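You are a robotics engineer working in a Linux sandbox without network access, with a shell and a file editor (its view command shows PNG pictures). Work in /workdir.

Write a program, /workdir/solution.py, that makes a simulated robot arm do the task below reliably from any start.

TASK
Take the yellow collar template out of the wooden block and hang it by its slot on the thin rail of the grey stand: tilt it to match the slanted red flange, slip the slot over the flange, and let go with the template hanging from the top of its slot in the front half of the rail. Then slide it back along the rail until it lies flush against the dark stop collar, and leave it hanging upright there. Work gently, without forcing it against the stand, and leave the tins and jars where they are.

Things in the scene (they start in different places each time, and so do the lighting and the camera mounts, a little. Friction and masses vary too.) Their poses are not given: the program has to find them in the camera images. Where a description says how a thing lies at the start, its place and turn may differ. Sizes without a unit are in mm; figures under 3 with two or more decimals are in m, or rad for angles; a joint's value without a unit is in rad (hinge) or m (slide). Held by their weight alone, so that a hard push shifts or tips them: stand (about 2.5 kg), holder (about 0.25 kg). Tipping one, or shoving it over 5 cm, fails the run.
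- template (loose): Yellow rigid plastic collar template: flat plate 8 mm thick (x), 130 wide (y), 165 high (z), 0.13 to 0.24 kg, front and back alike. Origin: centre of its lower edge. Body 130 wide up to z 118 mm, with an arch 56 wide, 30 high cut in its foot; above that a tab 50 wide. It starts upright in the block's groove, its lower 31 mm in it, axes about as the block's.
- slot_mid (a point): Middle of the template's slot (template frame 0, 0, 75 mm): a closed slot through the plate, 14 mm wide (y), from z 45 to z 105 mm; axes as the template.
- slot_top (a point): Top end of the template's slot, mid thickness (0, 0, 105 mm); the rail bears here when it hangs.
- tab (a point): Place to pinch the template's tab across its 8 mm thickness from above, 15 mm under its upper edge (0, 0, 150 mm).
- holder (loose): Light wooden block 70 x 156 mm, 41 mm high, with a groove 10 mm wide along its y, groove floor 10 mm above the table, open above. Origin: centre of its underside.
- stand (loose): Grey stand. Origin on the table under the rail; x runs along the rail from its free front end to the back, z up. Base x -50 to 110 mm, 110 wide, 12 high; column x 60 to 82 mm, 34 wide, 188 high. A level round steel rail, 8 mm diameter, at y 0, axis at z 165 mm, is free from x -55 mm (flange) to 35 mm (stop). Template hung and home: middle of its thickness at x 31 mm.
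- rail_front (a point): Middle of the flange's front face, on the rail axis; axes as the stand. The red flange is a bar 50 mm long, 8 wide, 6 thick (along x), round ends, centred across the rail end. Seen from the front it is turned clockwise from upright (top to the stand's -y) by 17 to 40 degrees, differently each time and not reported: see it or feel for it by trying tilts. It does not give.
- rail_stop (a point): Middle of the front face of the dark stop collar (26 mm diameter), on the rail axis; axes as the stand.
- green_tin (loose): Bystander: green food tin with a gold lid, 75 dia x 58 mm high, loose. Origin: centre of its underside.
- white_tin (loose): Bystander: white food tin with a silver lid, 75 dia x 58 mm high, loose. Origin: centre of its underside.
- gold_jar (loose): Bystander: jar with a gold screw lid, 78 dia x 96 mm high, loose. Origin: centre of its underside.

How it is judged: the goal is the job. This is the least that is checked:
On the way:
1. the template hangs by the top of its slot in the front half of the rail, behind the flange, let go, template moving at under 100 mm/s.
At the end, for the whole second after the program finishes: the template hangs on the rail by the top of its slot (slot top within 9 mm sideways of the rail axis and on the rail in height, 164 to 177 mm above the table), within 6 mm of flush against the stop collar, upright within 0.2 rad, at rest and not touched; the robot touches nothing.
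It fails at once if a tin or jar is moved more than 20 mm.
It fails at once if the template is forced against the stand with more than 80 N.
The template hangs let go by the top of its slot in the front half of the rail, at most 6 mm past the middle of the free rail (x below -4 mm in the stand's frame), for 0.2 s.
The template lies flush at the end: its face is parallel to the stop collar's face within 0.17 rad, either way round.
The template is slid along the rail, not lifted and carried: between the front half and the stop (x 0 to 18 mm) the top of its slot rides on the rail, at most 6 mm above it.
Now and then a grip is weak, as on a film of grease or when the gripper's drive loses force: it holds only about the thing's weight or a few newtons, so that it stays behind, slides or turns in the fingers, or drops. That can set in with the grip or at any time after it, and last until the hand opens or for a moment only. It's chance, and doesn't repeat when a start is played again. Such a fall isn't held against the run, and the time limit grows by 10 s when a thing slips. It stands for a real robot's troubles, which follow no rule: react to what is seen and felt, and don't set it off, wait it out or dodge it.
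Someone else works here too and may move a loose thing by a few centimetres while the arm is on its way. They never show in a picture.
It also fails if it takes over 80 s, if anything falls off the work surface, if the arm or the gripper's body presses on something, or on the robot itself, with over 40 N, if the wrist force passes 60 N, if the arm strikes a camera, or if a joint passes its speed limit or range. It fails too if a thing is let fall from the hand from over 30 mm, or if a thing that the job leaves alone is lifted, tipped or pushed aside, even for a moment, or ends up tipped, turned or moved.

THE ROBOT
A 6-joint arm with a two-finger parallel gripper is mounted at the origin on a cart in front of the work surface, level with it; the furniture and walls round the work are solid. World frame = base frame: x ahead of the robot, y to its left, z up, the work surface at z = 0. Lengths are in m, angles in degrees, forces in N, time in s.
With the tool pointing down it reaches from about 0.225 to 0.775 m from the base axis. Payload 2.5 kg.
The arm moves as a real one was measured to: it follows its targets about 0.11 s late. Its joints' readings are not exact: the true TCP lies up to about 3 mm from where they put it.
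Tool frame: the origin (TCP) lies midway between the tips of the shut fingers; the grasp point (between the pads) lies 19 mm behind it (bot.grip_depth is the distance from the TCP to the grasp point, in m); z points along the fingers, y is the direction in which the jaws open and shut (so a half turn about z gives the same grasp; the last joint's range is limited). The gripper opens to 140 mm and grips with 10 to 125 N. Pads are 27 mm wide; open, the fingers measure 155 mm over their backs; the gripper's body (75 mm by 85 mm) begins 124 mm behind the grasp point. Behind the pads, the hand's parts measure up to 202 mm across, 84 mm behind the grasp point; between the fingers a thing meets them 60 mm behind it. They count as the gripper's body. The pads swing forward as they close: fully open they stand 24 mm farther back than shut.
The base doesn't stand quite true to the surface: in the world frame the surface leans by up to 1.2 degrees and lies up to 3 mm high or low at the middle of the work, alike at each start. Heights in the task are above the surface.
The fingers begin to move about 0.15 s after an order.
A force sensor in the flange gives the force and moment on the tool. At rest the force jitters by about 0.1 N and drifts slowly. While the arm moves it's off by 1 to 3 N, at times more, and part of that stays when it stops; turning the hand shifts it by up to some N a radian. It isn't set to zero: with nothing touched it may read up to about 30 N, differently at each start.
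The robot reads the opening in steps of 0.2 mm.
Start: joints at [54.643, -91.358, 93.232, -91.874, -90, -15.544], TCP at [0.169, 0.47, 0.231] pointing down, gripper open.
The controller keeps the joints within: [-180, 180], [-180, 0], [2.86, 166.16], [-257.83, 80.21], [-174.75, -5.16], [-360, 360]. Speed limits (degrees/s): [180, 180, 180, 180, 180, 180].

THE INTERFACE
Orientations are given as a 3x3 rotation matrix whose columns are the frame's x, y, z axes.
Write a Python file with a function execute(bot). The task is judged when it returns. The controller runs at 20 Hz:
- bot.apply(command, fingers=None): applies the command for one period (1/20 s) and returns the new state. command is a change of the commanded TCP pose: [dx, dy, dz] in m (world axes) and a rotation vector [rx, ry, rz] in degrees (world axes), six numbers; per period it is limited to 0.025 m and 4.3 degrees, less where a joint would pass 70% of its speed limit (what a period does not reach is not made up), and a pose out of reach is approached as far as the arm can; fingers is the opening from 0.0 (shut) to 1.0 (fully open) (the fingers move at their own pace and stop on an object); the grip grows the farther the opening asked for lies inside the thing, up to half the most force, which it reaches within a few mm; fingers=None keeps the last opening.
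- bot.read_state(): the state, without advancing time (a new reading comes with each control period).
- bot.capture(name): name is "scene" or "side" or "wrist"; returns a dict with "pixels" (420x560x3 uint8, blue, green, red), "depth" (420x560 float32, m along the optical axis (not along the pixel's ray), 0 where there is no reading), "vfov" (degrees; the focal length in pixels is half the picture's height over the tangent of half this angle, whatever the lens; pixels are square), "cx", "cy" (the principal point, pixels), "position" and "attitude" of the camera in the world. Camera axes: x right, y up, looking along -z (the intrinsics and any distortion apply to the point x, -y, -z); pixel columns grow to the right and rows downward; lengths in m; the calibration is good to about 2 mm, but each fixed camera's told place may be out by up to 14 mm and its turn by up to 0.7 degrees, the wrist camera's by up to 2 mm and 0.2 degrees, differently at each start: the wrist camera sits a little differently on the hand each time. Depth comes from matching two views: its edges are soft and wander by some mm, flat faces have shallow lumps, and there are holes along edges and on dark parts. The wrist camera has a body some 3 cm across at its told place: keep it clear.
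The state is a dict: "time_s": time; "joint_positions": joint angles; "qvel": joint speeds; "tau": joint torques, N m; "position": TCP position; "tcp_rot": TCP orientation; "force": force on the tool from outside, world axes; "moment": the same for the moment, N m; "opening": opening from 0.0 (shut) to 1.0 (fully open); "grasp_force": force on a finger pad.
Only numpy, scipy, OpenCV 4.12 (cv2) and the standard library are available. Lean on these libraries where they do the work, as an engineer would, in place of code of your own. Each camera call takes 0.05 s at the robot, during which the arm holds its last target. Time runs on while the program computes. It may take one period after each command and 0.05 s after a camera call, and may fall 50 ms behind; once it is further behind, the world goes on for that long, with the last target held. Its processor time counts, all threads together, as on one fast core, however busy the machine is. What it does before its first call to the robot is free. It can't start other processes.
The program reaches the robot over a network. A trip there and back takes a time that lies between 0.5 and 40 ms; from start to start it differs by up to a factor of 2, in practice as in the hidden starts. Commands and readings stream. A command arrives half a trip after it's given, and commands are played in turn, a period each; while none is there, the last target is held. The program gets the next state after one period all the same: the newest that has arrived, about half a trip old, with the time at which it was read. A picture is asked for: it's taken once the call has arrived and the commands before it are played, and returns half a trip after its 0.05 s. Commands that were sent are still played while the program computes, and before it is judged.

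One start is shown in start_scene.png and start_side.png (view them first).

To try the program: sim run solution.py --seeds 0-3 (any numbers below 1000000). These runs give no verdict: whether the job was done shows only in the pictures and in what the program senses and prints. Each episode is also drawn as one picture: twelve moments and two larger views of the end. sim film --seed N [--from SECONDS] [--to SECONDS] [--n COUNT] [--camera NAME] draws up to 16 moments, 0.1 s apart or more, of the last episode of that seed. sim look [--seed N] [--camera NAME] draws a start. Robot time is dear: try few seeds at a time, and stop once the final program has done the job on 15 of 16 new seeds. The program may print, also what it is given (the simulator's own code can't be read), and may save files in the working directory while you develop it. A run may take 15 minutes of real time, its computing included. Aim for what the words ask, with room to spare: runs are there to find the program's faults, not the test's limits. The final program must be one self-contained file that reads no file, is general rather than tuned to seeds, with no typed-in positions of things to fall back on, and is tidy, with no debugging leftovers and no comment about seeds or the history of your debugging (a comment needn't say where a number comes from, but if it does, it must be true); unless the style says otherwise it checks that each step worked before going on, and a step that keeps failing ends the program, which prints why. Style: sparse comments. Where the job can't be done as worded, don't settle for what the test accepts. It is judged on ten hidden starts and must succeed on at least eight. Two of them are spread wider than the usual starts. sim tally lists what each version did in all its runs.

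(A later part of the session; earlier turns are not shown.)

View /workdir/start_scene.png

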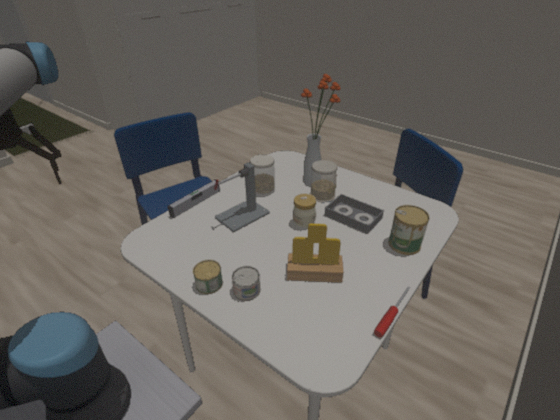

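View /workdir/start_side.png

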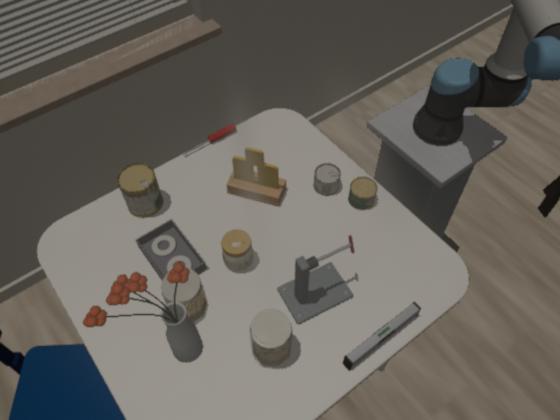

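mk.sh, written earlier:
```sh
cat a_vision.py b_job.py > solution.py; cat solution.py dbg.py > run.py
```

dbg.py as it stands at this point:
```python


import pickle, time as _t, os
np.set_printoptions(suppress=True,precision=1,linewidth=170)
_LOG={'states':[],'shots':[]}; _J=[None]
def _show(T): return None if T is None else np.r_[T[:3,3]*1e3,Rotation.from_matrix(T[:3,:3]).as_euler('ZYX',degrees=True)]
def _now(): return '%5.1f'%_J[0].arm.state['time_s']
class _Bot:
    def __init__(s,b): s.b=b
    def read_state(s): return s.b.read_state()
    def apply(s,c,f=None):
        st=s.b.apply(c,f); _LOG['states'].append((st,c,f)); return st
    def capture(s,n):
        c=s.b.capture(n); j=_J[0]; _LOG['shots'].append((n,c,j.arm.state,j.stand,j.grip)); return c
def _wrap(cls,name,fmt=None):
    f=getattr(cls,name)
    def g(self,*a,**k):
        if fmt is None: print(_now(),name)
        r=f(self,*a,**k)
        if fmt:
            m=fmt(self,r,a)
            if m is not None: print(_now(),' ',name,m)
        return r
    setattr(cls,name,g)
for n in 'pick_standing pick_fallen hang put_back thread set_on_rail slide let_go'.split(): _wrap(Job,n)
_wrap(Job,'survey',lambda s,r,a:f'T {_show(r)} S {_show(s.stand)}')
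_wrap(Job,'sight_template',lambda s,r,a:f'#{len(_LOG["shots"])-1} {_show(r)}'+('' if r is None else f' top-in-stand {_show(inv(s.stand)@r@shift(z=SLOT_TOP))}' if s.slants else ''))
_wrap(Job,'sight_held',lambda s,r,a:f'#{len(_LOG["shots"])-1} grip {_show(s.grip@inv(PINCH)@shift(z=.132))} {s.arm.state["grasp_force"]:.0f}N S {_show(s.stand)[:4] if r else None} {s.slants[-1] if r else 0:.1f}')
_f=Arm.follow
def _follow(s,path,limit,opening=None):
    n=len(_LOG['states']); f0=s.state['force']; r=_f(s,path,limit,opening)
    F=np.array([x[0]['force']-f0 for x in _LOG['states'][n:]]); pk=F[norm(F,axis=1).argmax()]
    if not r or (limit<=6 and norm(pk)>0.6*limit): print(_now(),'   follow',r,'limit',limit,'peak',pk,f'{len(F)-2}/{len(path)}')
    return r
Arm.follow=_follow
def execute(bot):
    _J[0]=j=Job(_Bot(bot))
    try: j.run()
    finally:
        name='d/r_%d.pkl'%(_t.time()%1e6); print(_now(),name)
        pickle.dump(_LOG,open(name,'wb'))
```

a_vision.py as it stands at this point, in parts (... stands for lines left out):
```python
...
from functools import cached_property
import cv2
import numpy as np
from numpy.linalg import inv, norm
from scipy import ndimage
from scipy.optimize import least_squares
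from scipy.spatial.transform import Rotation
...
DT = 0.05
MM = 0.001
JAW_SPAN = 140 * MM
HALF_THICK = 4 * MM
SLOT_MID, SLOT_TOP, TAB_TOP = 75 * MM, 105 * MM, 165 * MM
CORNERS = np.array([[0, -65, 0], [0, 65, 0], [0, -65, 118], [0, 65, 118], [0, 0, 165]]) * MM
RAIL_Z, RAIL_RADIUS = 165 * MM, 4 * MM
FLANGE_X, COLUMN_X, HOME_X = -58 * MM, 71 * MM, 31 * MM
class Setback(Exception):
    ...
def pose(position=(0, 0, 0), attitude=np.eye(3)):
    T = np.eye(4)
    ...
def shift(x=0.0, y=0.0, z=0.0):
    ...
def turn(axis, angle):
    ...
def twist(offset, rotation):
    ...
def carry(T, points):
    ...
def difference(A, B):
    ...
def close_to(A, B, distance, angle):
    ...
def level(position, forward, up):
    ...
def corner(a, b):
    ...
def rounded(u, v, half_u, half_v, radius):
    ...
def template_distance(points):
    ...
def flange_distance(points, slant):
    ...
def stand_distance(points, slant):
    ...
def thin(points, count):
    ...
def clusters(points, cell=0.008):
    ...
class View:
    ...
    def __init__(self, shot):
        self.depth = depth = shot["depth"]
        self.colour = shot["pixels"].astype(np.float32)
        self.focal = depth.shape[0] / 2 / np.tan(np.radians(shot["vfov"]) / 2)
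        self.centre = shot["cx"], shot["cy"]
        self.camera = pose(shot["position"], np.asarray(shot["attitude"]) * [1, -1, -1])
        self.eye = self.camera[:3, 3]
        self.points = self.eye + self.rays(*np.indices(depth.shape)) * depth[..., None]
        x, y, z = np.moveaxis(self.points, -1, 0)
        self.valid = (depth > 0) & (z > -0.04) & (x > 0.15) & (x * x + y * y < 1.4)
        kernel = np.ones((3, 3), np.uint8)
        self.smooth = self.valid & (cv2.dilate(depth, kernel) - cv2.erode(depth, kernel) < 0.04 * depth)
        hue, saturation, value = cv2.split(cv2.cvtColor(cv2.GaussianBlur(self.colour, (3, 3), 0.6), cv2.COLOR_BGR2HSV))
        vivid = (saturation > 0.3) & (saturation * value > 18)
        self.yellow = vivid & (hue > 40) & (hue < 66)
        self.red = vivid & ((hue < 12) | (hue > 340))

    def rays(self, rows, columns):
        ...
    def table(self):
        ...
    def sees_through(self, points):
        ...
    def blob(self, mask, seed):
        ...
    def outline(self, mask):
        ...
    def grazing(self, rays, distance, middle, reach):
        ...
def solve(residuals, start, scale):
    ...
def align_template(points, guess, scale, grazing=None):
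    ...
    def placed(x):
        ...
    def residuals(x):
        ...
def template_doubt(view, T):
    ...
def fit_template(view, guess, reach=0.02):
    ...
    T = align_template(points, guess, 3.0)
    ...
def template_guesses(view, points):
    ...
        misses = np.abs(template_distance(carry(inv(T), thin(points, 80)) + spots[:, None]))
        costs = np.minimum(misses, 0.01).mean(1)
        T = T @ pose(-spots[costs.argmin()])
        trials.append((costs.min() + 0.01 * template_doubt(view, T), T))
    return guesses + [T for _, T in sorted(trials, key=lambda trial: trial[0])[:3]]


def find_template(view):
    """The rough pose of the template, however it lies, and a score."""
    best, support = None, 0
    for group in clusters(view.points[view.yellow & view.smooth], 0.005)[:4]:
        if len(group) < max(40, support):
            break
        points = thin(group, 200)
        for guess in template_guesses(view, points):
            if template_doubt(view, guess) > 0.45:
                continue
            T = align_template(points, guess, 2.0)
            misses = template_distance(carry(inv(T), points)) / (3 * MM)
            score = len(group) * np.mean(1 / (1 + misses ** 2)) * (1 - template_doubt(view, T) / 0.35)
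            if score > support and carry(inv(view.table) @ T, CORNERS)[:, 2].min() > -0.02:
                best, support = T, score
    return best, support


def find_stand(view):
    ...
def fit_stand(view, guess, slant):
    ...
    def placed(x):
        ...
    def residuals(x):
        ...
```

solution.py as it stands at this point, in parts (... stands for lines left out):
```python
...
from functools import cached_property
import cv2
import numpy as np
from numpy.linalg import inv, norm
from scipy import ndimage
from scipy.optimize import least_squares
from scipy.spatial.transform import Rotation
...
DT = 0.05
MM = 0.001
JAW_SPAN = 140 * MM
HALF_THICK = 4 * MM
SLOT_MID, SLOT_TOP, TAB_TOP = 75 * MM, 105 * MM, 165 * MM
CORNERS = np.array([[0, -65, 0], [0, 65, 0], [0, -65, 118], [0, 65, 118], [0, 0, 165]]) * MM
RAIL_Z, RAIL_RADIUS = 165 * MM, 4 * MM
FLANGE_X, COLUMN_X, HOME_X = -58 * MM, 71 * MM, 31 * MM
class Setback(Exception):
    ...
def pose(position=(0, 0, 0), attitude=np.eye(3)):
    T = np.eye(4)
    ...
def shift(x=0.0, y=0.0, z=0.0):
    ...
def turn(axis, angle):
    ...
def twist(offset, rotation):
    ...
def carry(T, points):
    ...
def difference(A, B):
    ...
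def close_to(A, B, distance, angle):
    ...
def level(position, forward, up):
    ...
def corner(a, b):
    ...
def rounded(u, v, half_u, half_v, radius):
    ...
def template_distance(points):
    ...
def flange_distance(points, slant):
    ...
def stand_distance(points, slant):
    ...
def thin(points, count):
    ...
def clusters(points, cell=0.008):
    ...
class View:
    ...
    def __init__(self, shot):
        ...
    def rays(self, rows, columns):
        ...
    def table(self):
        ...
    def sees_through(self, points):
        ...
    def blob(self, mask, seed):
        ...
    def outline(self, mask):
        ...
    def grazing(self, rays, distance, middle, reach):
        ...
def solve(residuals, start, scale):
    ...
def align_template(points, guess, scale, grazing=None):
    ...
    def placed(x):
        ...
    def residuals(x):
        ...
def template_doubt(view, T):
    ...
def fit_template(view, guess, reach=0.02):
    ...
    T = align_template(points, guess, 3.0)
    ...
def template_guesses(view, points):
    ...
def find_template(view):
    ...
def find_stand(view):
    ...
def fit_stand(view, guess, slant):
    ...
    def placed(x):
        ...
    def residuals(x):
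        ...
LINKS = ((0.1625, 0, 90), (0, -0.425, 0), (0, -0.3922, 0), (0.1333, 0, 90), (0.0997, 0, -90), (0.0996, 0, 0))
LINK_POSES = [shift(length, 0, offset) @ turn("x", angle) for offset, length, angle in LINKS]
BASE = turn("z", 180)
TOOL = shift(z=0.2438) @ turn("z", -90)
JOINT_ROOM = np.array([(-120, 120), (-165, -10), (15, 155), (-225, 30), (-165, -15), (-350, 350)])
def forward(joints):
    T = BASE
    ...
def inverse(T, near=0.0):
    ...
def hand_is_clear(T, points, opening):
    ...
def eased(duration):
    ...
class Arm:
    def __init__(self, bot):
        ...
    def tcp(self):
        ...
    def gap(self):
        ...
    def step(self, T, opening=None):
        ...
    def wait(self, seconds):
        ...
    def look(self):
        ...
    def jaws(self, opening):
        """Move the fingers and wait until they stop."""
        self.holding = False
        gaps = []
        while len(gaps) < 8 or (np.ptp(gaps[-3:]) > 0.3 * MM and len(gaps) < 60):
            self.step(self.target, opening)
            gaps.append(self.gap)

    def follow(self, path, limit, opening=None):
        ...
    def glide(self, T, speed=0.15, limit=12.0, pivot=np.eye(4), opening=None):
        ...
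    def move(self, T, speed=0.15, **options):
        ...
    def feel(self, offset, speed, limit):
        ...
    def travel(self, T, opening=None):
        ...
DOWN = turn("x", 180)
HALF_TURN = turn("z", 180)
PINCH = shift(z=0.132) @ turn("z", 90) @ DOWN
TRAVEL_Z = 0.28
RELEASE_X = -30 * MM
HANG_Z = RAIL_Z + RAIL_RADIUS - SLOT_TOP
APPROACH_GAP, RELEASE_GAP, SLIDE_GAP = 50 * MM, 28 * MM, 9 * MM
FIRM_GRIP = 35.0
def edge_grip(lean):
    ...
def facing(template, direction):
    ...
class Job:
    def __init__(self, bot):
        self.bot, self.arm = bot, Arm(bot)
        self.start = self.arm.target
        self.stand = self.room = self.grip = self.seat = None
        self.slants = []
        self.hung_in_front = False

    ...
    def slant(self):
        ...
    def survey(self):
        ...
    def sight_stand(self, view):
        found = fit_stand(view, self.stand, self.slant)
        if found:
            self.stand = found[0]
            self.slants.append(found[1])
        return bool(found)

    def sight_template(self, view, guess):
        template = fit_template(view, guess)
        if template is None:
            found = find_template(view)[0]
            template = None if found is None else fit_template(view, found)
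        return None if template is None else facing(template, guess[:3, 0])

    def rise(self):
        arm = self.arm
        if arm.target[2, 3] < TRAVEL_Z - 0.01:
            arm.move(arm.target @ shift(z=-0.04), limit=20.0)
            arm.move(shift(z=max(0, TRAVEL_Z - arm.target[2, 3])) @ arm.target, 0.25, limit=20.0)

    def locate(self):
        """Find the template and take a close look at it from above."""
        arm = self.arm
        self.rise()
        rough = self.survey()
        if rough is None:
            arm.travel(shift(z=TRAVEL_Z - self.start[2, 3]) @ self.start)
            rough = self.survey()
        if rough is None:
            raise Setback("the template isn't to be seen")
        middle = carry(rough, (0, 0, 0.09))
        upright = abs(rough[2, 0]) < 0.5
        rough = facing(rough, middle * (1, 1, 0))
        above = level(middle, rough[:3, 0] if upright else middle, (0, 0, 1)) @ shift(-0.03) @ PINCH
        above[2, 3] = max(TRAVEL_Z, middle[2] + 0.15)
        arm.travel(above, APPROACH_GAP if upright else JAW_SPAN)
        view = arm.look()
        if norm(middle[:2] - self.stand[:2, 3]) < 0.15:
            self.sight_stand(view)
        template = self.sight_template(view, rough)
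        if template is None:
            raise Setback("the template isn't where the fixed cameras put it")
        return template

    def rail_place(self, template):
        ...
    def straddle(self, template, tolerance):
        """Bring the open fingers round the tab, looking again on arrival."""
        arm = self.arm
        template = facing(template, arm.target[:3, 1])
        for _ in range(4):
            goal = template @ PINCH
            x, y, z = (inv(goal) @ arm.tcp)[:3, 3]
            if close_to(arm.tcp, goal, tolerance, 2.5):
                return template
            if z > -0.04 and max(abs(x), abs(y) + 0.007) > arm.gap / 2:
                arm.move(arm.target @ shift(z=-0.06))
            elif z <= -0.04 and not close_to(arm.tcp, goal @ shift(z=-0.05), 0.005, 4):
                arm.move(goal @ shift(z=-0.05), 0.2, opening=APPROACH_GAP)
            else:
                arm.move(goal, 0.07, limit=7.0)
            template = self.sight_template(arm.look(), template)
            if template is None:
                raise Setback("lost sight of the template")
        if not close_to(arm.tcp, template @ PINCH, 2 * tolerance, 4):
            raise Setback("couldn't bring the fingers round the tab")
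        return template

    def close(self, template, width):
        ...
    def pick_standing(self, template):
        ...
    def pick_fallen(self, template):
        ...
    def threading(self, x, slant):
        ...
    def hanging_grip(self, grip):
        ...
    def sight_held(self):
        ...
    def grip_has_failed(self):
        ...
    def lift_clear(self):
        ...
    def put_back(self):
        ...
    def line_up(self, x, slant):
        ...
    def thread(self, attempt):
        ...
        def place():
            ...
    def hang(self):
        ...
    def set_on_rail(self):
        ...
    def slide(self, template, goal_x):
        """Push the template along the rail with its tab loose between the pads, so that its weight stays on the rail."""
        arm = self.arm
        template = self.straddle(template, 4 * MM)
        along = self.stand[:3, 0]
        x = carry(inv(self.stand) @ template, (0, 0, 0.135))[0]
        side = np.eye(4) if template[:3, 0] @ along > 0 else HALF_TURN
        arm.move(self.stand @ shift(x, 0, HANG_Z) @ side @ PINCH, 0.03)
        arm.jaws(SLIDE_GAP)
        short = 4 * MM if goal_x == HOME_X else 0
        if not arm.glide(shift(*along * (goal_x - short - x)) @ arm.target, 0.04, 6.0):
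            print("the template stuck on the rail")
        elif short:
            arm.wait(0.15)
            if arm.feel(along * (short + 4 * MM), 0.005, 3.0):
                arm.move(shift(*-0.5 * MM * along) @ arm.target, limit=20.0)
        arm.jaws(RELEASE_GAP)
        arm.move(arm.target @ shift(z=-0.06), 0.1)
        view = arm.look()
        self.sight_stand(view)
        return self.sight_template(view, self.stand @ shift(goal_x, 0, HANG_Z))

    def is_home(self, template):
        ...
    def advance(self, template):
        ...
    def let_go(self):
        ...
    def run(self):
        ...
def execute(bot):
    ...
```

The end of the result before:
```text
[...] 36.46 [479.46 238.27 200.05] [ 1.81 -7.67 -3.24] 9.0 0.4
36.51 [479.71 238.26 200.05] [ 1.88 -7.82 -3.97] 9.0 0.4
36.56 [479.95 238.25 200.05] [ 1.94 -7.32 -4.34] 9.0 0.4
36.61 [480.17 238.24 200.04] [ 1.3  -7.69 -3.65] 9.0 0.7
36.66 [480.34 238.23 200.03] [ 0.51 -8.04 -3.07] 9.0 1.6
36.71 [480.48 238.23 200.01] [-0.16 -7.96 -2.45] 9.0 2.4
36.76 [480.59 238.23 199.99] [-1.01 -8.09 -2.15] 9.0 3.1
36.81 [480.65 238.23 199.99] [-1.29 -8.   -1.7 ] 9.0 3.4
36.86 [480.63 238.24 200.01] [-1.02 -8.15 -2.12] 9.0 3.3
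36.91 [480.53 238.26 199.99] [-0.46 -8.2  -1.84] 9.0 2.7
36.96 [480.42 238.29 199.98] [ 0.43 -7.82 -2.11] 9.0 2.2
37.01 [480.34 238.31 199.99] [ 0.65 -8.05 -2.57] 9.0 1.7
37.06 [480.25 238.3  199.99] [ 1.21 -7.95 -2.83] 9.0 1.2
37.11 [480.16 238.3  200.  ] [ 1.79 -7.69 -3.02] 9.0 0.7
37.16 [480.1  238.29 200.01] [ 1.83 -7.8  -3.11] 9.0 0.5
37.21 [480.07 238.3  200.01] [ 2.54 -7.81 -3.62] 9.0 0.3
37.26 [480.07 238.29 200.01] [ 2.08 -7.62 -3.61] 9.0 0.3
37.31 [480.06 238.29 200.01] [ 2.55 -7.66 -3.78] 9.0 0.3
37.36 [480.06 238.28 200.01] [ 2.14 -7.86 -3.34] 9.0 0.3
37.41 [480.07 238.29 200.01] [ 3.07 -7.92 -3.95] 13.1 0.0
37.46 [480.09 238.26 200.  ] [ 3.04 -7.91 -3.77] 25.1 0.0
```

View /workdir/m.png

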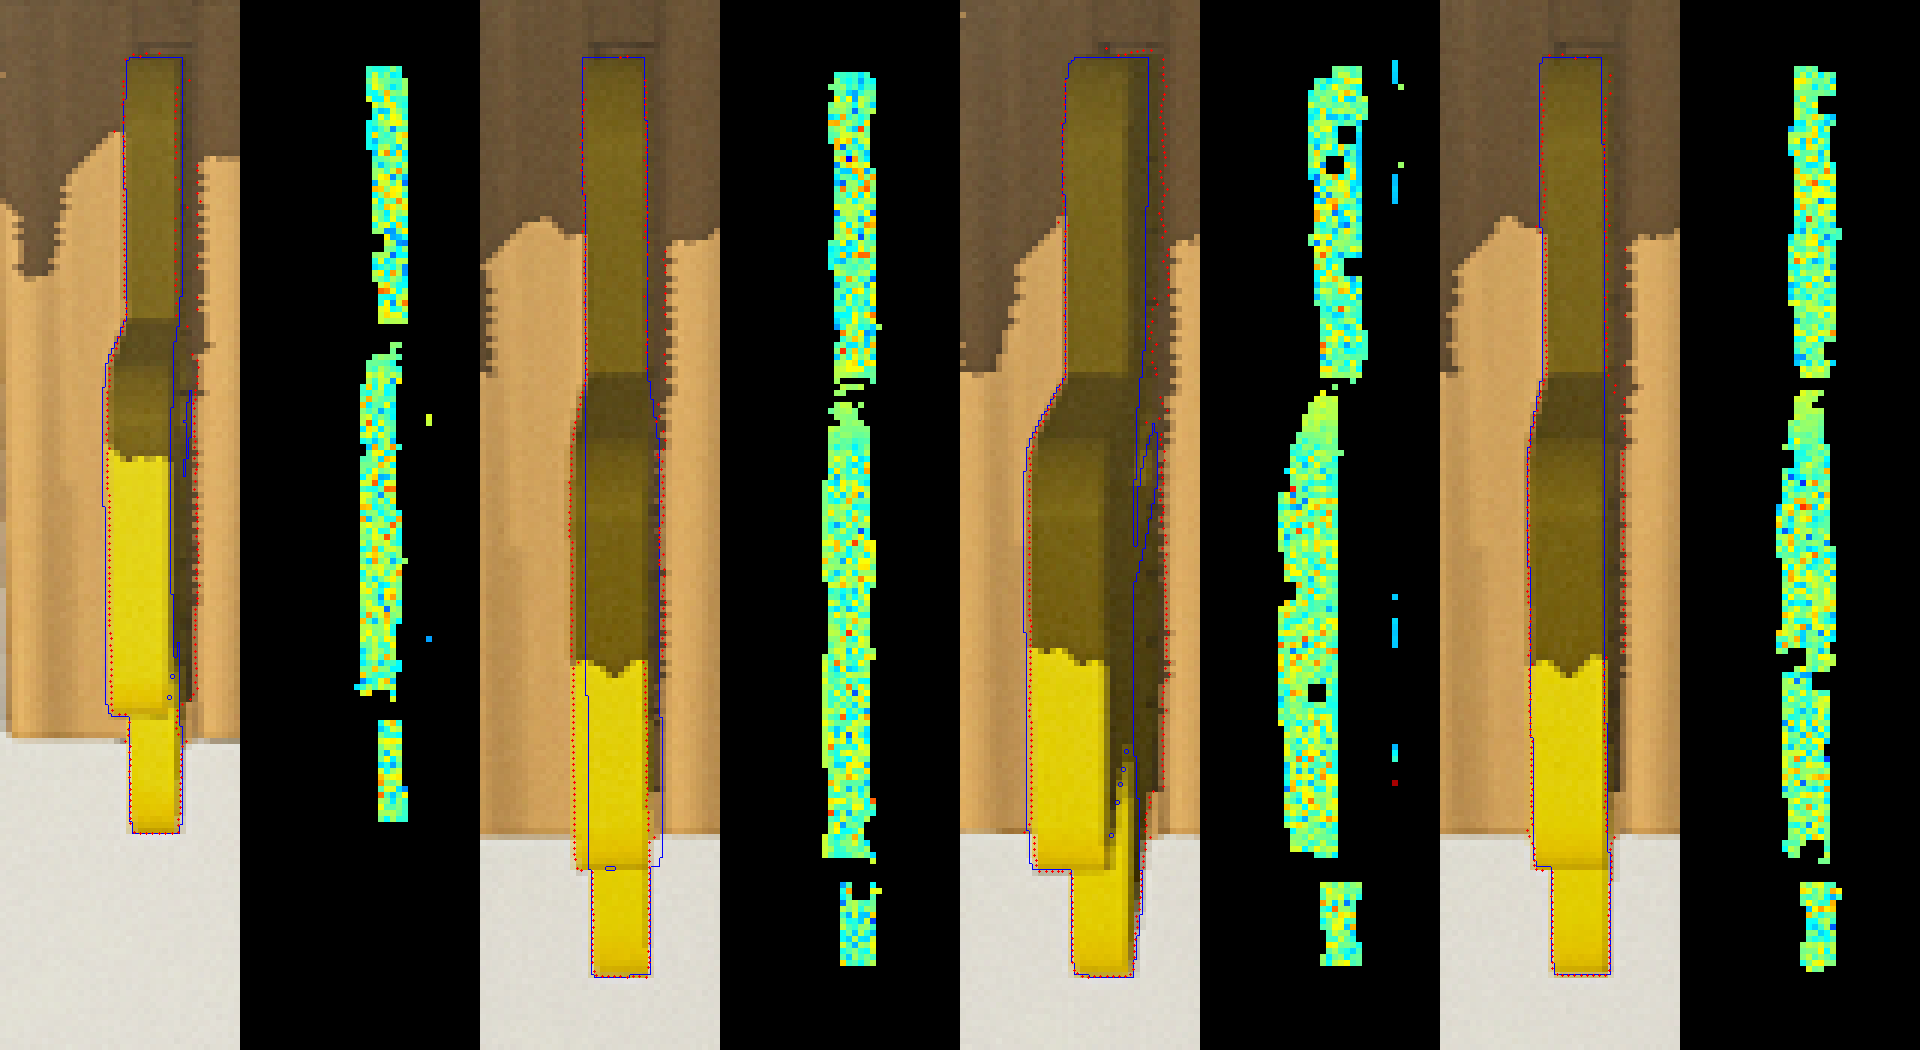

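```bash
cd /workdir; python3 - <<'E'
s=open('b_job.py').read()
s=s.replace('''        gaps = []
        while len(gaps) < 8 or (np.ptp(gaps[-3:]) > 0.3 * MM and len(gaps) < 60):
''','''        for gap in np.arange(self.gap, opening, -5 * MM):
            self.step(self.target, gap)
        gaps = []
        while len(gaps) < 6 or (np.ptp(gaps[-3:]) > 0.3 * MM and len(gaps) < 60):
''')
s=s.replace('''    def sight_template(self, view, guess):
        template = fit_template(view, guess)
        if template is None:
            found = find_template(view)[0]
            template = None if found is None else fit_template(view, found)
        return None if template is None else facing(template, guess[:3, 0])
''','''    def sight_template(self, view, guess):
        template = fit_template(view, guess)
        if template is None or not close_to(template, guess, 0.006, 4):
            found = find_template(view)[0]
            better = None if found is None else fit_template(view, found)
            template = template if better is None else better
        self.up = view.table[:3, 2]
        return None if template is None else facing(template, guess[:3, 0])

    def squared_up(self, template):
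        """Seen edge-on, a slight lean is hard to tell: take a nearly upright template as upright."""
        if template[:3, 2] @ self.up < np.cos(np.radians(4)):
            return template
        return level(carry(template, (0, 0, 0.125)), template[:3, 0], self.up) @ shift(z=-0.125)
''')
s=s.replace("self.stand = self.room = self.grip = self.seat = None","self.stand = self.room = self.up = self.grip = self.seat = None")
s=s.replace('''        for _ in range(4):
            goal = template @ PINCH
''','''        for _ in range(4):
            template = self.squared_up(template)
            goal = template @ PINCH
''')
s=s.replace("@ shift(-0.03) @ PINCH","@ shift(-0.045) @ PINCH").replace("(short + 4 * MM)","(short + 7 * MM)")
open('b_job.py','w').write(s)
s=open('dbg.py').read()
s=s.replace("        name='d/r_","""        g=[(x[0]['time_s'],x[0]['grasp_force'],x[0]['opening']*140) for x in _LOG['states']]
        print('grip events',[(round(b[0],2),round(b[1]),round(b[2],1)) for a,b in zip(g,g[1:]) if (a[1]>35)!=(b[1]>35)])
        name='d/r_""")
open('dbg.py','w').write(s)
E
sh mk.sh; sim run run.py --seeds 2-7
```

```text
seed 2: ran (48.82 s, 1.26 s of it while the program computed)
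  peaks (forces smoothed over 0.04 s; joint_speed as a share of its limit): {'wrist_N': 5.42, 'joint_speed': 0.3}
  printed:
      1.1   survey T [477.5 281.8   3.4   2.5   0.5   1.6] S [ 667.8 -123.3    0.   -16.     0.     0. ]
      3.9   sight_template #2 [ 475.9  105.    53.5  109.2   89.5 -140.7]
      3.9 pick_fallen
    9.0 s: lost sight of the template
      9.0 let_go
     12.5   survey T [478.4 280.2  -0.8  -0.2   0.2  -1. ] S [ 667.8 -123.3    0.   -16.     0.     0. ]
     15.5   sight_template #8 [457.7 270.2  13.1   2.2   0.7   1.2]
     15.5 pick_standing
     17.1   sight_template #9 [458.9 267.5  14.1   0.9   0.3   0.2]
     18.9   sight_template #10 [458.8 267.9  14.1   1.8   0.2   0.4]
    the grip is weak: opening and closing again
    the grip is weak: opening and closing again
     23.2 hang
     24.9   sight_held #11 grip [ -0.1  -0.1 132.3   0.1  -0.5  -0.1] 61N S None 0.0
     27.7   sight_held #12 grip [ -0.1  -0.2 132.2   0.2  -0.   -0. ] 61N S [ 650.9 -141.8   -0.9  -18. ] 31.8
     29.9   sight_held #13 grip [ -0.1  -0.1 132.3   0.1  -0.    0. ] 62N S [ 651.1 -140.4   -1.5  -17.5] 32.1
     30.8   sight_held #14 grip [ -0.1  -0.1 132.2   0.1  -0.    0.1] 62N S [ 651.2 -140.3   -1.4  -17.3] 32.0
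     30.8 thread
     34.1 set_on_rail
     34.4   sight_held #15 grip [ -0.1  -0.1 132.2   0.2  -0.    0.3] 62N S [ 651.  -140.6   -1.8  -17.5] 32.1
     36.5   sight_held #16 grip [ -0.1  -0.1 132.2  -0.1  -0.4  -0.1] 61N S [ 650.7 -141.7   -0.7  -17.6] 32.6
     38.5    follow False limit 2.0 peak [-1.4  0.5  5.5] 8/12
     39.7   sight_template #17 [ 621.5 -132.6   63.8  -17.7    0.9    0.3] top-in-stand [-30.   -0.1 169.2  -0.1   0.5   0.1]
     39.7 slide
     44.7    follow False limit 3.0 peak [-4.3  1.6  2.6] 26/44
     46.9   sight_template #18 [ 678.3 -151.5   63.   -17.2    1.1   -0.1] top-in-stand [ 30.5   0.2 169.2   0.4   0.7  -0.4]
    done: the template hangs flush against the stop collar
    grip events [(19.62, 61, 6.0), (19.88, 9, 7.6), (20.68, 55, 6.1), (20.93, 18, 7.5), (21.77, 55, 6.1), (38.74, 2, 8.3)]
     47.4 d/r_217677.pkl
seed 3: ran (18.61 s, 3.27 s of it while the program computed)
  peaks (forces smoothed over 0.04 s; joint_speed as a share of its limit): {'wrist_N': 0.6, 'joint_speed': 0.29}; upsets: ['stand was moved 25 mm at 3.1 s']
  printed:
      1.1   survey T [ 457.8 -135.3    5.6   18.6    1.5    1.8] S [447.1 254.6   0.  -12.    0.    0. ]
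      5.8   sight_template #2 None
    5.8 s: the template isn't where the fixed cameras put it
      5.8 let_go
      7.5   survey T [ 460.9 -136.5    4.6   18.3    0.3    0.1] S [447.1 254.6   0.  -12.    0.    0. ]
      8.6   sight_template #6 None
    8.6 s: the template isn't where the fixed cameras put it
      8.6 let_go
     10.2   survey T [ 462.3 -140.2    7.9   19.1    0.    -2.5] S [447.1 254.6   0.  -12.    0.    0. ]
     11.3   sight_template #10 None
    11.3 s: the template isn't where the fixed cameras put it
     11.3 let_go
     13.0   survey T [ 462.4 -138.3   10.8   17.6   -0.2   -0.5] S [447.1 254.6   0.  -12.    0.    0. ]
     14.1   sight_template #14 None
    14.1 s: the template isn't where the fixed cameras put it
     14.1 let_go
     15.8   survey T [ 462.5 -142.8    5.9   18.7    0.7    1. ] S [447.1 254.6   0.  -12.    0.    0. ]
     16.9   sight_template #18 None
    16.9 s: the template isn't where the fixed cameras put it
    gave up: the template isn't where the fixed cameras put it
    grip events []
     16.9 d/r_217584.pkl
seed 4: ran (52.31 s, 3.5 s of it while the program computed)
  peaks (forces smoothed over 0.04 s; joint_speed as a share of its limit): {'wrist_N': 0.8, 'joint_speed': 0.36}
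  printed:
      1.1   survey T [626.9 201.2  17.2 145.1  -6.7   2.7] S [ 612.5 -141.8    0.    -8.     0.     0. ]
      5.1   sight_template #2 [398.   41.9  52.9  32.4  88.5 -94.8]
      5.1 pick_fallen
    11.9 s: lost sight of the template
     11.9 let_go
     15.4   survey T [642.7 199.6  12.1 142.8  -3.3   0.2] S [ 612.5 -141.8    0.    -8.     0.     0. ]
     20.0   sight_template #8 [313.9 115.4  51.6  28.4  88.2  62.8]
     20.0 pick_fallen
    26.3 s: lost sight of the template
     26.3 let_go
     29.7   survey T [626.7 202.2   1.3 -42.7  10.1   0.2] S [ 612.5 -141.8    0.    -8.     0.     0. ]
     34.0   sight_template #14 [359.6 176.6  54.7  49.1  88.6 132.9]
     34.0 pick_fallen
    39.6 s: lost sight of the template
     39.6 let_go
     43.1   survey T [609.2 129.2 149.7 154.2  -8.  137.6] S [ 612.5 -141.8    0.    -8.     0.     0. ]
     46.4   sight_template #20 None
    46.4 s: the template isn't where the fixed cameras put it
     46.4 let_go
     48.1   survey T [429.   32.1  54.1  97.5  89.2 -44.6] S [ 612.5 -141.8    0.    -8.     0.     0. ]
     50.8   sight_template #24 None
    50.8 s: the template isn't where the fixed cameras put it
    gave up: the template isn't where the fixed cameras put it
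    grip events []
     50.8 d/r_217686.pkl
seed 5: ran (18.96 s, 2.64 s of it while the program computed)
  peaks (forces smoothed over 0.04 s; joint_speed as a share of its limit): {'wrist_N': 0.69, 'joint_speed': 0.17}
  printed:
      1.1   survey T [ 574.2 -246.2    1.9  156.9   -3.7    1.7] S [638.  213.6   0.  -16.    0.    0. ]
      6.4   sight_template #2 None
    6.4 s: the template isn't where the fixed cameras put it
      6.4 let_go
      8.0   survey T [ 560.1 -244.1   11.1  152.5   -8.4    0.5] S [638.  213.6   0.  -16.    0.    0. ]
      9.2   sight_template #6 None
    9.2 s: the template isn't where the fixed cameras put it
      9.2 let_go
     10.7   survey T [ 563.3 -242.4   10.7  147.    -6.6    1.1] S [638.  213.6   0.  -16.    0.    0. ]
     11.9   sight_template #10 None
    11.9 s: the template isn't where the fixed cameras put it
     11.9 let_go
     13.5   survey T [ 563.6 -240.9   10.6  147.4   -6.7    0.9] S [638.  213.6   0.  -16.    0.    0. ]
     14.6   sight_template #14 None
    14.6 s: the template isn't where the fixed cameras put it
     14.6 let_go
     16.1   survey T [ 559.8 -238.5   11.1  151.1   -9.3    0.2] S [638.  213.6   0.  -16.    0.    0. ]
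     17.3   sight_template #18 None
    17.3 s: the template isn't where the fixed cameras put it
    gave up: the template isn't where the fixed cameras put it
    grip events []
     17.3 d/r_217586.pkl
seed 6: ran (21.99 s, 2.11 s of it while the program computed)
  peaks (forces smoothed over 0.04 s; joint_speed as a share of its limit): {'wrist_N': 0.89, 'joint_speed': 0.27}
  printed:
      1.1   survey T [524.4 174.9   8.5  10.8  -0.1   2.1] S [ 598.6 -162.1    0.   -12.     0.     0. ]
      4.5   sight_template #2 None
    4.5 s: the template isn't where the fixed cameras put it
      4.5 let_go
      6.0   survey T [ 849.9   14.7   95.9  130.5  -89.4 -114.8] S [ 598.6 -162.1    0.   -12.     0.     0. ]
      8.6   sight_template #6 None
    8.6 s: the template isn't where the fixed cameras put it
      8.6 let_go
     10.0   survey T [527.1 161.2  15.7  11.1  -4.7   3.7] S [ 598.6 -162.1    0.   -12.     0.     0. ]
     12.5   sight_template #10 None
    12.5 s: the template isn't where the fixed cameras put it
     12.5 let_go
     14.0   survey T [ 837.8   -4.7   96.4  145.6  -89.  -149.5] S [ 598.6 -162.1    0.   -12.     0.     0. ]
     16.5   sight_template #14 None
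    16.5 s: the template isn't where the fixed cameras put it
     16.5 let_go
     18.0   survey T [529.2 160.7  15.4  12.4  -5.1   0.2] S [ 598.6 -162.1    0.   -12.     0.     0. ]
     20.4   sight_template #18 None
    20.4 s: the template isn't where the fixed cameras put it
    gave up: the template isn't where the fixed cameras put it
    grip events []
     20.4 d/r_217692.pkl
seed 7: ran (18.42 s, 2.7 s of it while the program computed)
  peaks (forces smoothed over 0.04 s; joint_speed as a share of its limit): {'wrist_N': 0.69, 'joint_speed': 0.18}
  printed:
      1.1   survey T [ 527.1 -219.9    5.4  138.4   -0.9    0.3] S [499.6 281.9   0.   16.    0.    0. ]
      6.1   sight_template #2 None
    6.1 s: the template isn't where the fixed cameras put it
      6.1 let_go
      7.5   survey T [ 526.  -220.     4.8  138.3   -1.7    0.3] S [499.6 281.9   0.   16.    0.    0. ]
      8.7   sight_template #6 None
    8.7 s: the template isn't where the fixed cameras put it
      8.7 let_go
     10.3   survey T [ 525.2 -220.7    8.5  138.7   -1.3    1.1] S [499.6 281.9   0.   16.    0.    0. ]
     11.4   sight_template #10 None
    11.4 s: the template isn't where the fixed cameras put it
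     11.4 let_go
     12.9   survey T [ 526.1 -219.4    5.8  138.6   -1.3    0.8] S [499.6 281.9   0.   16.    0.    0. ]
     13.9   sight_template #14 None
    13.9 s: the template isn't where the fixed cameras put it
     13.9 let_go
     15.7   survey T [ 525.3 -219.7    5.6  -40.6    1.7   -0.7] S [499.6 281.9   0.   16.    0.    0. ]
     16.8   sight_template #18 None
    16.8 s: the template isn't where the fixed cameras put it
    gave up: the template isn't where the fixed cameras put it
    grip events []
     16.8 d/r_217687.pkl
seed 2 drawn, picture: /workdir/pics/film_12_2.png
seed 3 drawn, picture: /workdir/pics/film_12_3.png
seed 4 drawn, picture: /workdir/pics/film_12_4.png
seed 5 drawn, picture: /workdir/pics/film_12_5.png
seed 6 drawn, picture: /workdir/pics/film_12_6.png
seed 7 drawn, picture: /workdir/pics/film_12_7.png
6 run
```

```bash
cd /workdir; cat > t8.py <<'E'
from solution import *
import pickle,glob
o=[]
for f in '217677 217584 217686 217586 217692 217687'.split():
    L=pickle.load(open(f'd/r_{f}.pkl','rb')); v=View(L['shots'][2][1])
    im=v.colour.astype('u1'); m=im//2; m[v.yellow]=(0,0,255); m[v.yellow&v.smooth]=(0,255,255); o.append(np.hstack([im[60:330,100:500],m[60:330,100:500]]))
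cv2.imwrite('m.png',np.vstack([np.hstack(o[i:i+2]) for i in (0,2,4)]))
E
python3 t8.py
```

View /workdir/m.png

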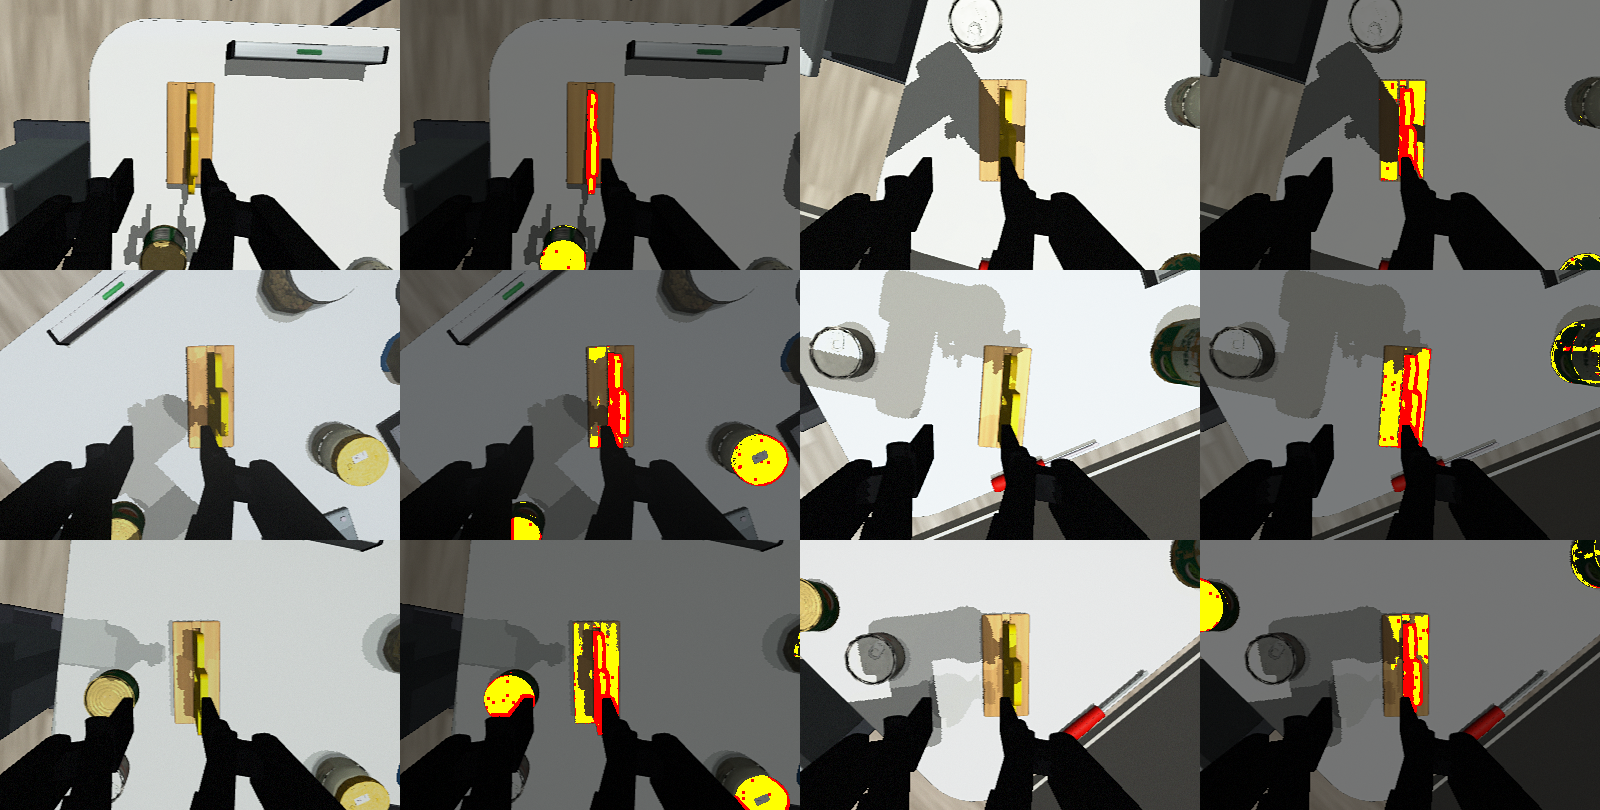

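```bash
cd /workdir; cat > t9.py <<'E'
from solution import *
import pickle,glob
np.set_printoptions(suppress=True,precision=2,linewidth=200)
pos={'217390':(.544,.087),'217417':(.601,-.176),'217677':(.459,.268),'217584':(.46,-.138),'217686':(.63,.2),'217586':(.563,-.242),'217692':(.527,.165),'217687':(.526,-.22)}
tiles=[]
for f,p in pos.items():
    L=pickle.load(open(f'd/r_{f}.pkl','rb')); row=[]
    for i in (0,1,2):
        v=View(L['shots'][i][1]); h=carry(inv(v.table),v.points)[...,2]; r=norm(v.points[...,:2]-p,axis=-1)
        hsv=cv2.cvtColor(cv2.GaussianBlur(v.colour,(3,3),.6),cv2.COLOR_BGR2HSV); ok=v.valid&(hsv[...,1]>.25)&(hsv[...,2]>30)&(hsv[...,0]>20)&(hsv[...,0]<80)
        im=np.full((200,240,3),255,'u1')
        for x in(40,50,60): im[:,(x-20)*4]=200
        for y in(.4,.6,.8): im[int((1-y)*250)]=200
        for m,col in((ok&(r>.12)&(h>.05)&(h<.125),(255,0,0)),(ok&(r<.09)&(h>.03)&(h<.047)&v.smooth,(0,160,0)),(ndimage.binary_erosion(ok)&(r<.09)&(h>.06)&(h<.185),(0,0,255))):
            q=hsv[m]; im[np.clip((1-q[:,1])*250,0,199).astype(int),((q[:,0]-20)*4).astype(int)]=col
        cv2.rectangle(im,(0,0),(239,199),(0,0,0)); row.append(im)
    tiles.append(np.hstack(row))
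cv2.imwrite('m.png',np.vstack([np.hstack(tiles[i:i+2]) for i in (0,2,4,6)]))
E
python3 t9.py
```

View /workdir/m.png

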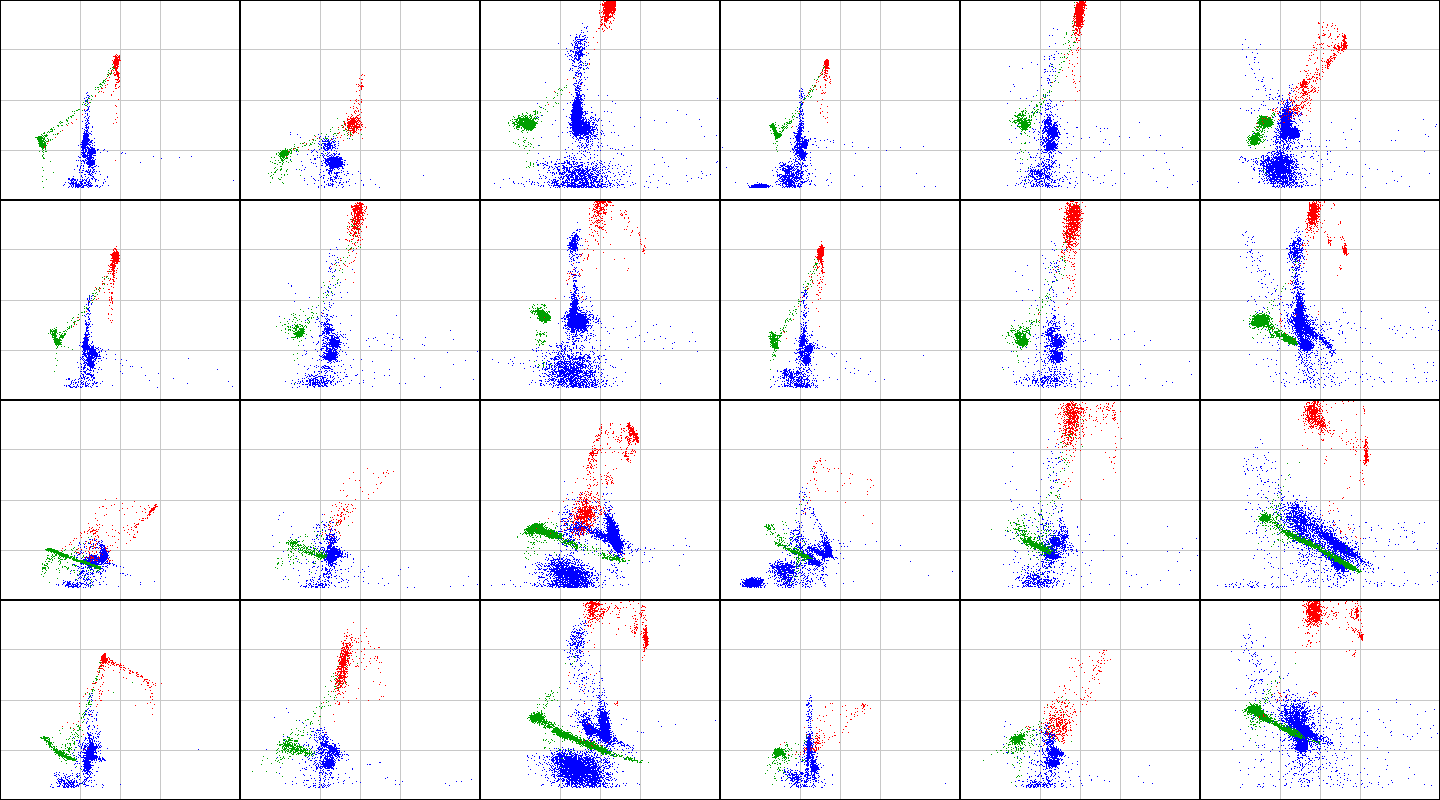

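```bash
cd /workdir; python3 - <<'E'
s=open('a_vision.py').read()
s=s.replace('''        self.yellow = vivid & (hue > 40) & (hue < 66)
''','''        # Glare makes the template's dark sides pale; brightly lit wood and gold turn yellow, but paler still.
        palest = np.interp(value, (70, 170), (0.35, 0.62)) - np.interp(hue, (49, 56), (0, 0.14))
        self.yellow = vivid & (hue > 40) & (hue < 66) & (saturation > palest)
''')
s=s.replace('''def find_template(view):
    """The rough pose of the template, however it lies, and a score."""
    best, support = None, 0
    for group in clusters(view.points[view.yellow & view.smooth], 0.005)[:4]:
        if len(group) < max(40, support):
            break
''','''def could_rest(view, T):
    """Rules out poses in the table, and flat ones in mid-air, which are gold lids."""
    lowest = carry(inv(view.table) @ T, CORNERS)[:, 2].min()
    return -0.02 < lowest < (0.045 if abs(T[2, 0]) > 0.7 else 0.1)


def find_template(view, near=None):
    """The rough pose of the template, however it lies, and a score."""
    yellow = view.points[view.yellow & view.smooth]
    if near is not None:
        yellow = yellow[template_distance(carry(inv(near), yellow)) < 0.08]
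    best, support = None, 0
    for group in clusters(yellow, 0.005)[:5]:
        if len(group) < max(40, support):
            break
''')
s=s.replace("if template_doubt(view, guess) > 0.45:","if template_doubt(view, guess) > 0.45 or not could_rest(view, shift(z=0.01) @ guess):")
s=s.replace("carry(inv(view.table) @ T, CORNERS)[:, 2].min() > -0.02:\n                best","could_rest(view, T):\n                best")
open('a_vision.py','w').write(s)
s=open('b_job.py').read()
s=s.replace("found = find_template(view)[0]","found = find_template(view, guess)[0]")
s=s.replace("@ shift(-0.045) @ PINCH","@ shift(-0.04, -0.03) @ PINCH").replace("arm.travel(above, APPROACH_GAP if upright else JAW_SPAN)","arm.travel(above, JAW_SPAN)")
open('b_job.py','w').write(s)
E
sh mk.sh; cat > t10.py <<'E'
from solution import *
import pickle,glob,sys
from multiprocessing import Pool
np.set_printoptions(suppress=True,precision=0,linewidth=200)
def show(T): return None if T is None else np.r_[T[:3,3]*1e3,Rotation.from_matrix(T[:3,:3]).as_euler('ZYX',degrees=True)]
def go(f):
    L=pickle.load(open(f,'rb')); out=[f]
    for i,(n,c,s,S,G) in enumerate(L['shots'][:14]):
        if G is not None: break
        v=View(c); T,sc=find_template(v); F=fit_template(v,T) if n=='wrist' and T is not None else None
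        out.append(f'{i} {n} {show(T)} {sc:.0f} {show(F) if n=="wrist" else ""}')
    return '\n'.join(out)
print('\n'.join(Pool(4).map(go,sys.argv[1:])))
E
OMP_NUM_THREADS=1 python3 t10.py d/r_*
```

```text
d/r_217390.pkl
0 side [536.  96.   1. -19.   1.   2.] 427 
1 scene [543.  84.  21. 159.  -1.  -2.] 380 
2 wrist [543.  87.  13. -19.   1.   0.] 318 [544.  88.  13. -19.   1.   1.]
3 wrist [546.  86.  13. 161.  -0.  -0.] 745 [544.  86.  13. 161.  -0.  -0.]
4 wrist [544.  86.  13. 161.  -1.  -0.] 1073 [543.  87.  13. 161.  -1.  -0.]
d/r_217417.pkl
0 side [ 601. -176.    7. -137.   -1.    3.] 643 
1 scene [ 604. -172.   10. -136.    1.   -4.] 978 
2 wrist [ 599. -177.   10.   45.    0.    1.] 349 [ 599. -177.   10.   45.    1.    1.]
3 wrist [ 602. -175.   10. -135.    1.   -0.] 591 [ 602. -175.   10. -135.    1.   -1.]
4 wrist [ 599. -178.   10. -136.   -1.   -0.] 897 [ 598. -179.   10. -135.   -2.   -0.]
5 wrist [ 601. -177.   10.   45.    0.    0.] 1138 [ 601. -176.   10.   45.   -1.    1.]
6 wrist [ 599. -179.   10. -136.   -1.   -0.] 902 [ 600. -177.   10. -135.   -1.   -0.]
d/r_217584.pkl
0 side [ 467. -151.   15. -161.   -0.    8.] 561 
1 scene [ 459. -138.    5.   19.    1.    2.] 1054 
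2 wrist [ 461. -146.   13.   18.    1.   -0.] 307 [ 462. -144.   12.   19.    0.    1.]
3 side [ 464. -148.   17. -161.   -1.    6.] 598 
4 scene [ 461. -136.    5.   18.    0.    0.] 1036 
5 wrist [ 460. -143.   12.   18.    0.    1.] 343 [ 462. -144.   12.   19.    0.    1.]
6 wrist [ 460. -144.   12.   18.    1.    1.] 279 [ 462. -144.   13.   19.    0.    0.]
7 side [ 465. -144.   18.   18.    1.   -4.] 638 
8 scene [ 461. -139.    6.   19.    0.   -2.] 1054 
9 wrist [ 460. -145.   13.   18.    0.    1.] 321 [ 462. -144.   13.   19.    0.    1.]
10 wrist [ 459. -146.   13.   18.    1.    0.] 290 [ 462. -144.   13.   19.    0.    0.]
11 side [ 464. -141.   14. -163.   -1.   -2.] 621 
12 scene [ 463. -138.    6.   18.   -0.   -0.] 1053 
13 wrist [ 460. -145.   13.   18.    1.    0.] 318 [ 462. -144.   13.   19.    0.    0.]
d/r_217586.pkl
0 side [ 631. -171.   62.  -36.    5.   65.] 21 
1 scene [ 583. -247.    7.  154.   -0.    1.] 782 
2 wrist [ 579. -248.    9.  -27.    1.    0.] 328 [ 582. -248.    9.  -26.    0.    1.]
3 side None 0 
4 scene [ 585. -244.    9.  153.   -1.   -5.] 788 
5 wrist [ 581. -247.    9.  -27.    1.    1.] 307 [ 582. -248.    9.  -27.    0.    0.]
6 wrist [ 580. -248.    9.  -27.    1.   -0.] 437 [ 581. -247.    9.  -27.    1.    0.]
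7 side None 0 
8 scene [ 583. -246.    5.  154.   -0.   -0.] 807 
9 wrist [ 580. -248.    9.  153.   -1.   -0.] 401 [ 582. -248.    9.  154.   -0.   -0.]
10 wrist [ 583. -247.    9.  -26.    0.    1.] 389 [ 582. -248.    9.  -27.    0.    0.]
11 side [ 561. -262.   27.  144.   -5.   34.] 36 
12 scene [ 584. -242.   12.  153.   -1.   -5.] 797 
13 wrist [ 580. -248.    9.  -27.    1.   -0.] 351 [ 582. -248.    9.  -27.    0.    0.]
d/r_217677.pkl
0 side [478. 282.   3.   3.   1.   2.] 773 
1 scene [450. 280.  17.   1.   1.   3.] 479 
2 wrist [458. 268.  14.   2.   0.   0.] 366 [457. 268.  14.   2.   1.   0.]
3 wrist [467. 268.  14.   4.  -3.   0.] 325 [457. 268.  14.   2.   1.   0.]
4 wrist [452. 324.  58.   3.   0.  94.] 38 None
5 side [478. 280.  -1.  -0.   0.  -1.] 780 
6 scene [ 450.  277.   15. -178.   -1.   -2.] 424 
7 wrist [455. 268.  12.   2.   1.  -0.] 335 [456. 268.  11.   2.   0.  -0.]
8 wrist [459. 267.  14.   2.  -0.  -0.] 317 [458. 268.  14.   2.   1.   0.]
9 wrist [462. 268.  14.   3.  -1.   0.] 619 [459. 268.  14.   1.   0.   0.]
10 wrist [455. 268.  14.   1.   1.   1.] 1062 [459. 268.  14.   2.   0.   0.]
d/r_217686.pkl
0 side [644. 188.  -0. 146.  -1.  -2.] 152 
1 scene [635. 195.  16. 146.  -2.   4.] 78 
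2 wrist [647. 193.  12. 147.  -0.  -0.] 397 [649. 193.  12. 147.  -0.  -1.]
3 wrist [646. 193.  12. 146.  -1.  -0.] 406 [649. 193.  12. 147.  -0.  -0.]
4 wrist None 0 None
5 side [672. 228. 147. -30.   0. 152.] 112 
6 scene [632. 199.  19. -30.   4.   5.] 88 
7 wrist [648. 196.  12. -33.   1.   0.] 3418 [648. 194.  12. -33.   1.  -0.]
8 wrist [647. 193.  12. -33.   1.   0.] 355 [648. 193.  12. -33.   1.   0.]
9 wrist [646. 193.  12. 147.  -1.   0.] 353 [648. 193.  12. 147.  -1.  -0.]
10 wrist None 0 None
11 side [650. 187.  -1. -30.  -1.   2.] 139 
12 scene [ 642.  210.  174.  150.    0. -155.] 38 
13 wrist [644. 193.  13. -34.   1.  -0.] 415 [644. 192.  13. -33.   0.  -0.]
d/r_217687.pkl
0 side [ 532. -219.    8.  -42.    2.   -2.] 111 
1 scene [ 527. -220.    5.  138.   -1.    0.] 472 
2 wrist [ 530. -221.   11.  -40.    1.    0.] 383 [ 532. -223.   11.  -40.    0.   -0.]
3 side [ 571. -178.  152.  -42.    0.  149.] 113 
4 scene [ 528. -219.    5.  138.   -2.   -2.] 512 
5 wrist [ 530. -222.   11.  -41.    1.    0.] 334 [ 532. -223.   11.  -40.    0.   -0.]
6 wrist [ 530. -222.   11.  140.   -1.   -0.] 371 [ 531. -223.   11.  139.   -1.    0.]
7 side [ 569. -178.  148.  -41.   -1.  149.] 75 
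8 scene [ 529. -216.    6.  -41.    1.    3.] 461 
9 wrist [ 530. -222.   11.  -40.    1.    0.] 331 [ 532. -223.   11.  -40.    0.    0.]
10 wrist [ 531. -223.   11.  -40.    0.   -0.] 371 [ 532. -223.   11.  -40.    0.    0.]
11 side [ 538. -216.    1.  -41.   -0.    4.] 111 
12 scene [ 519. -228.    8.  139.   -2.    5.] 478 
13 wrist [ 531. -223.   11.  140.   -0.   -0.] 319 [ 532. -223.   11.  140.   -0.   -0.]
d/r_217692.pkl
0 side [524. 174.   8.  11.   0.   2.] 779 
1 scene [518. 169.  24.  12.  -0.   1.] 611 
2 wrist [515. 158.  15.  11.   0.   0.] 233 [517. 159.  15.  12.   1.   0.]
3 side [ 524.  176.    7. -168.    0.   -2.] 729 
4 scene [515. 172.  26.  12.   1.   1.] 597 
5 wrist [519. 158.  15.  13.  -0.   0.] 352 [517. 159.  15.  12.   1.   0.]
6 wrist [515. 159.  14.  12.   0.   1.] 4621 [515. 157.  14.  12.   0.   0.]
7 side [ 524.  171.   11. -170.   -0.    2.] 747 
8 scene [517. 159.  20.   9.   0.  -1.] 617 
9 wrist [515. 157.  14.  12.   0.   0.] 4673 [515. 157.  14.  12.   0.   0.]
10 wrist [516. 158.  15.  12.   0.   0.] 350 [517. 159.  15.  12.   0.   0.]
11 side [ 524.  173.    8. -168.   -0.   -2.] 752 
12 scene [518. 163.  24.  12.   1.  -2.] 644 
13 wrist [516. 159.  15.  12.   0.   1.] 377 [517. 159.  15.  12.   0.   0.]
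```

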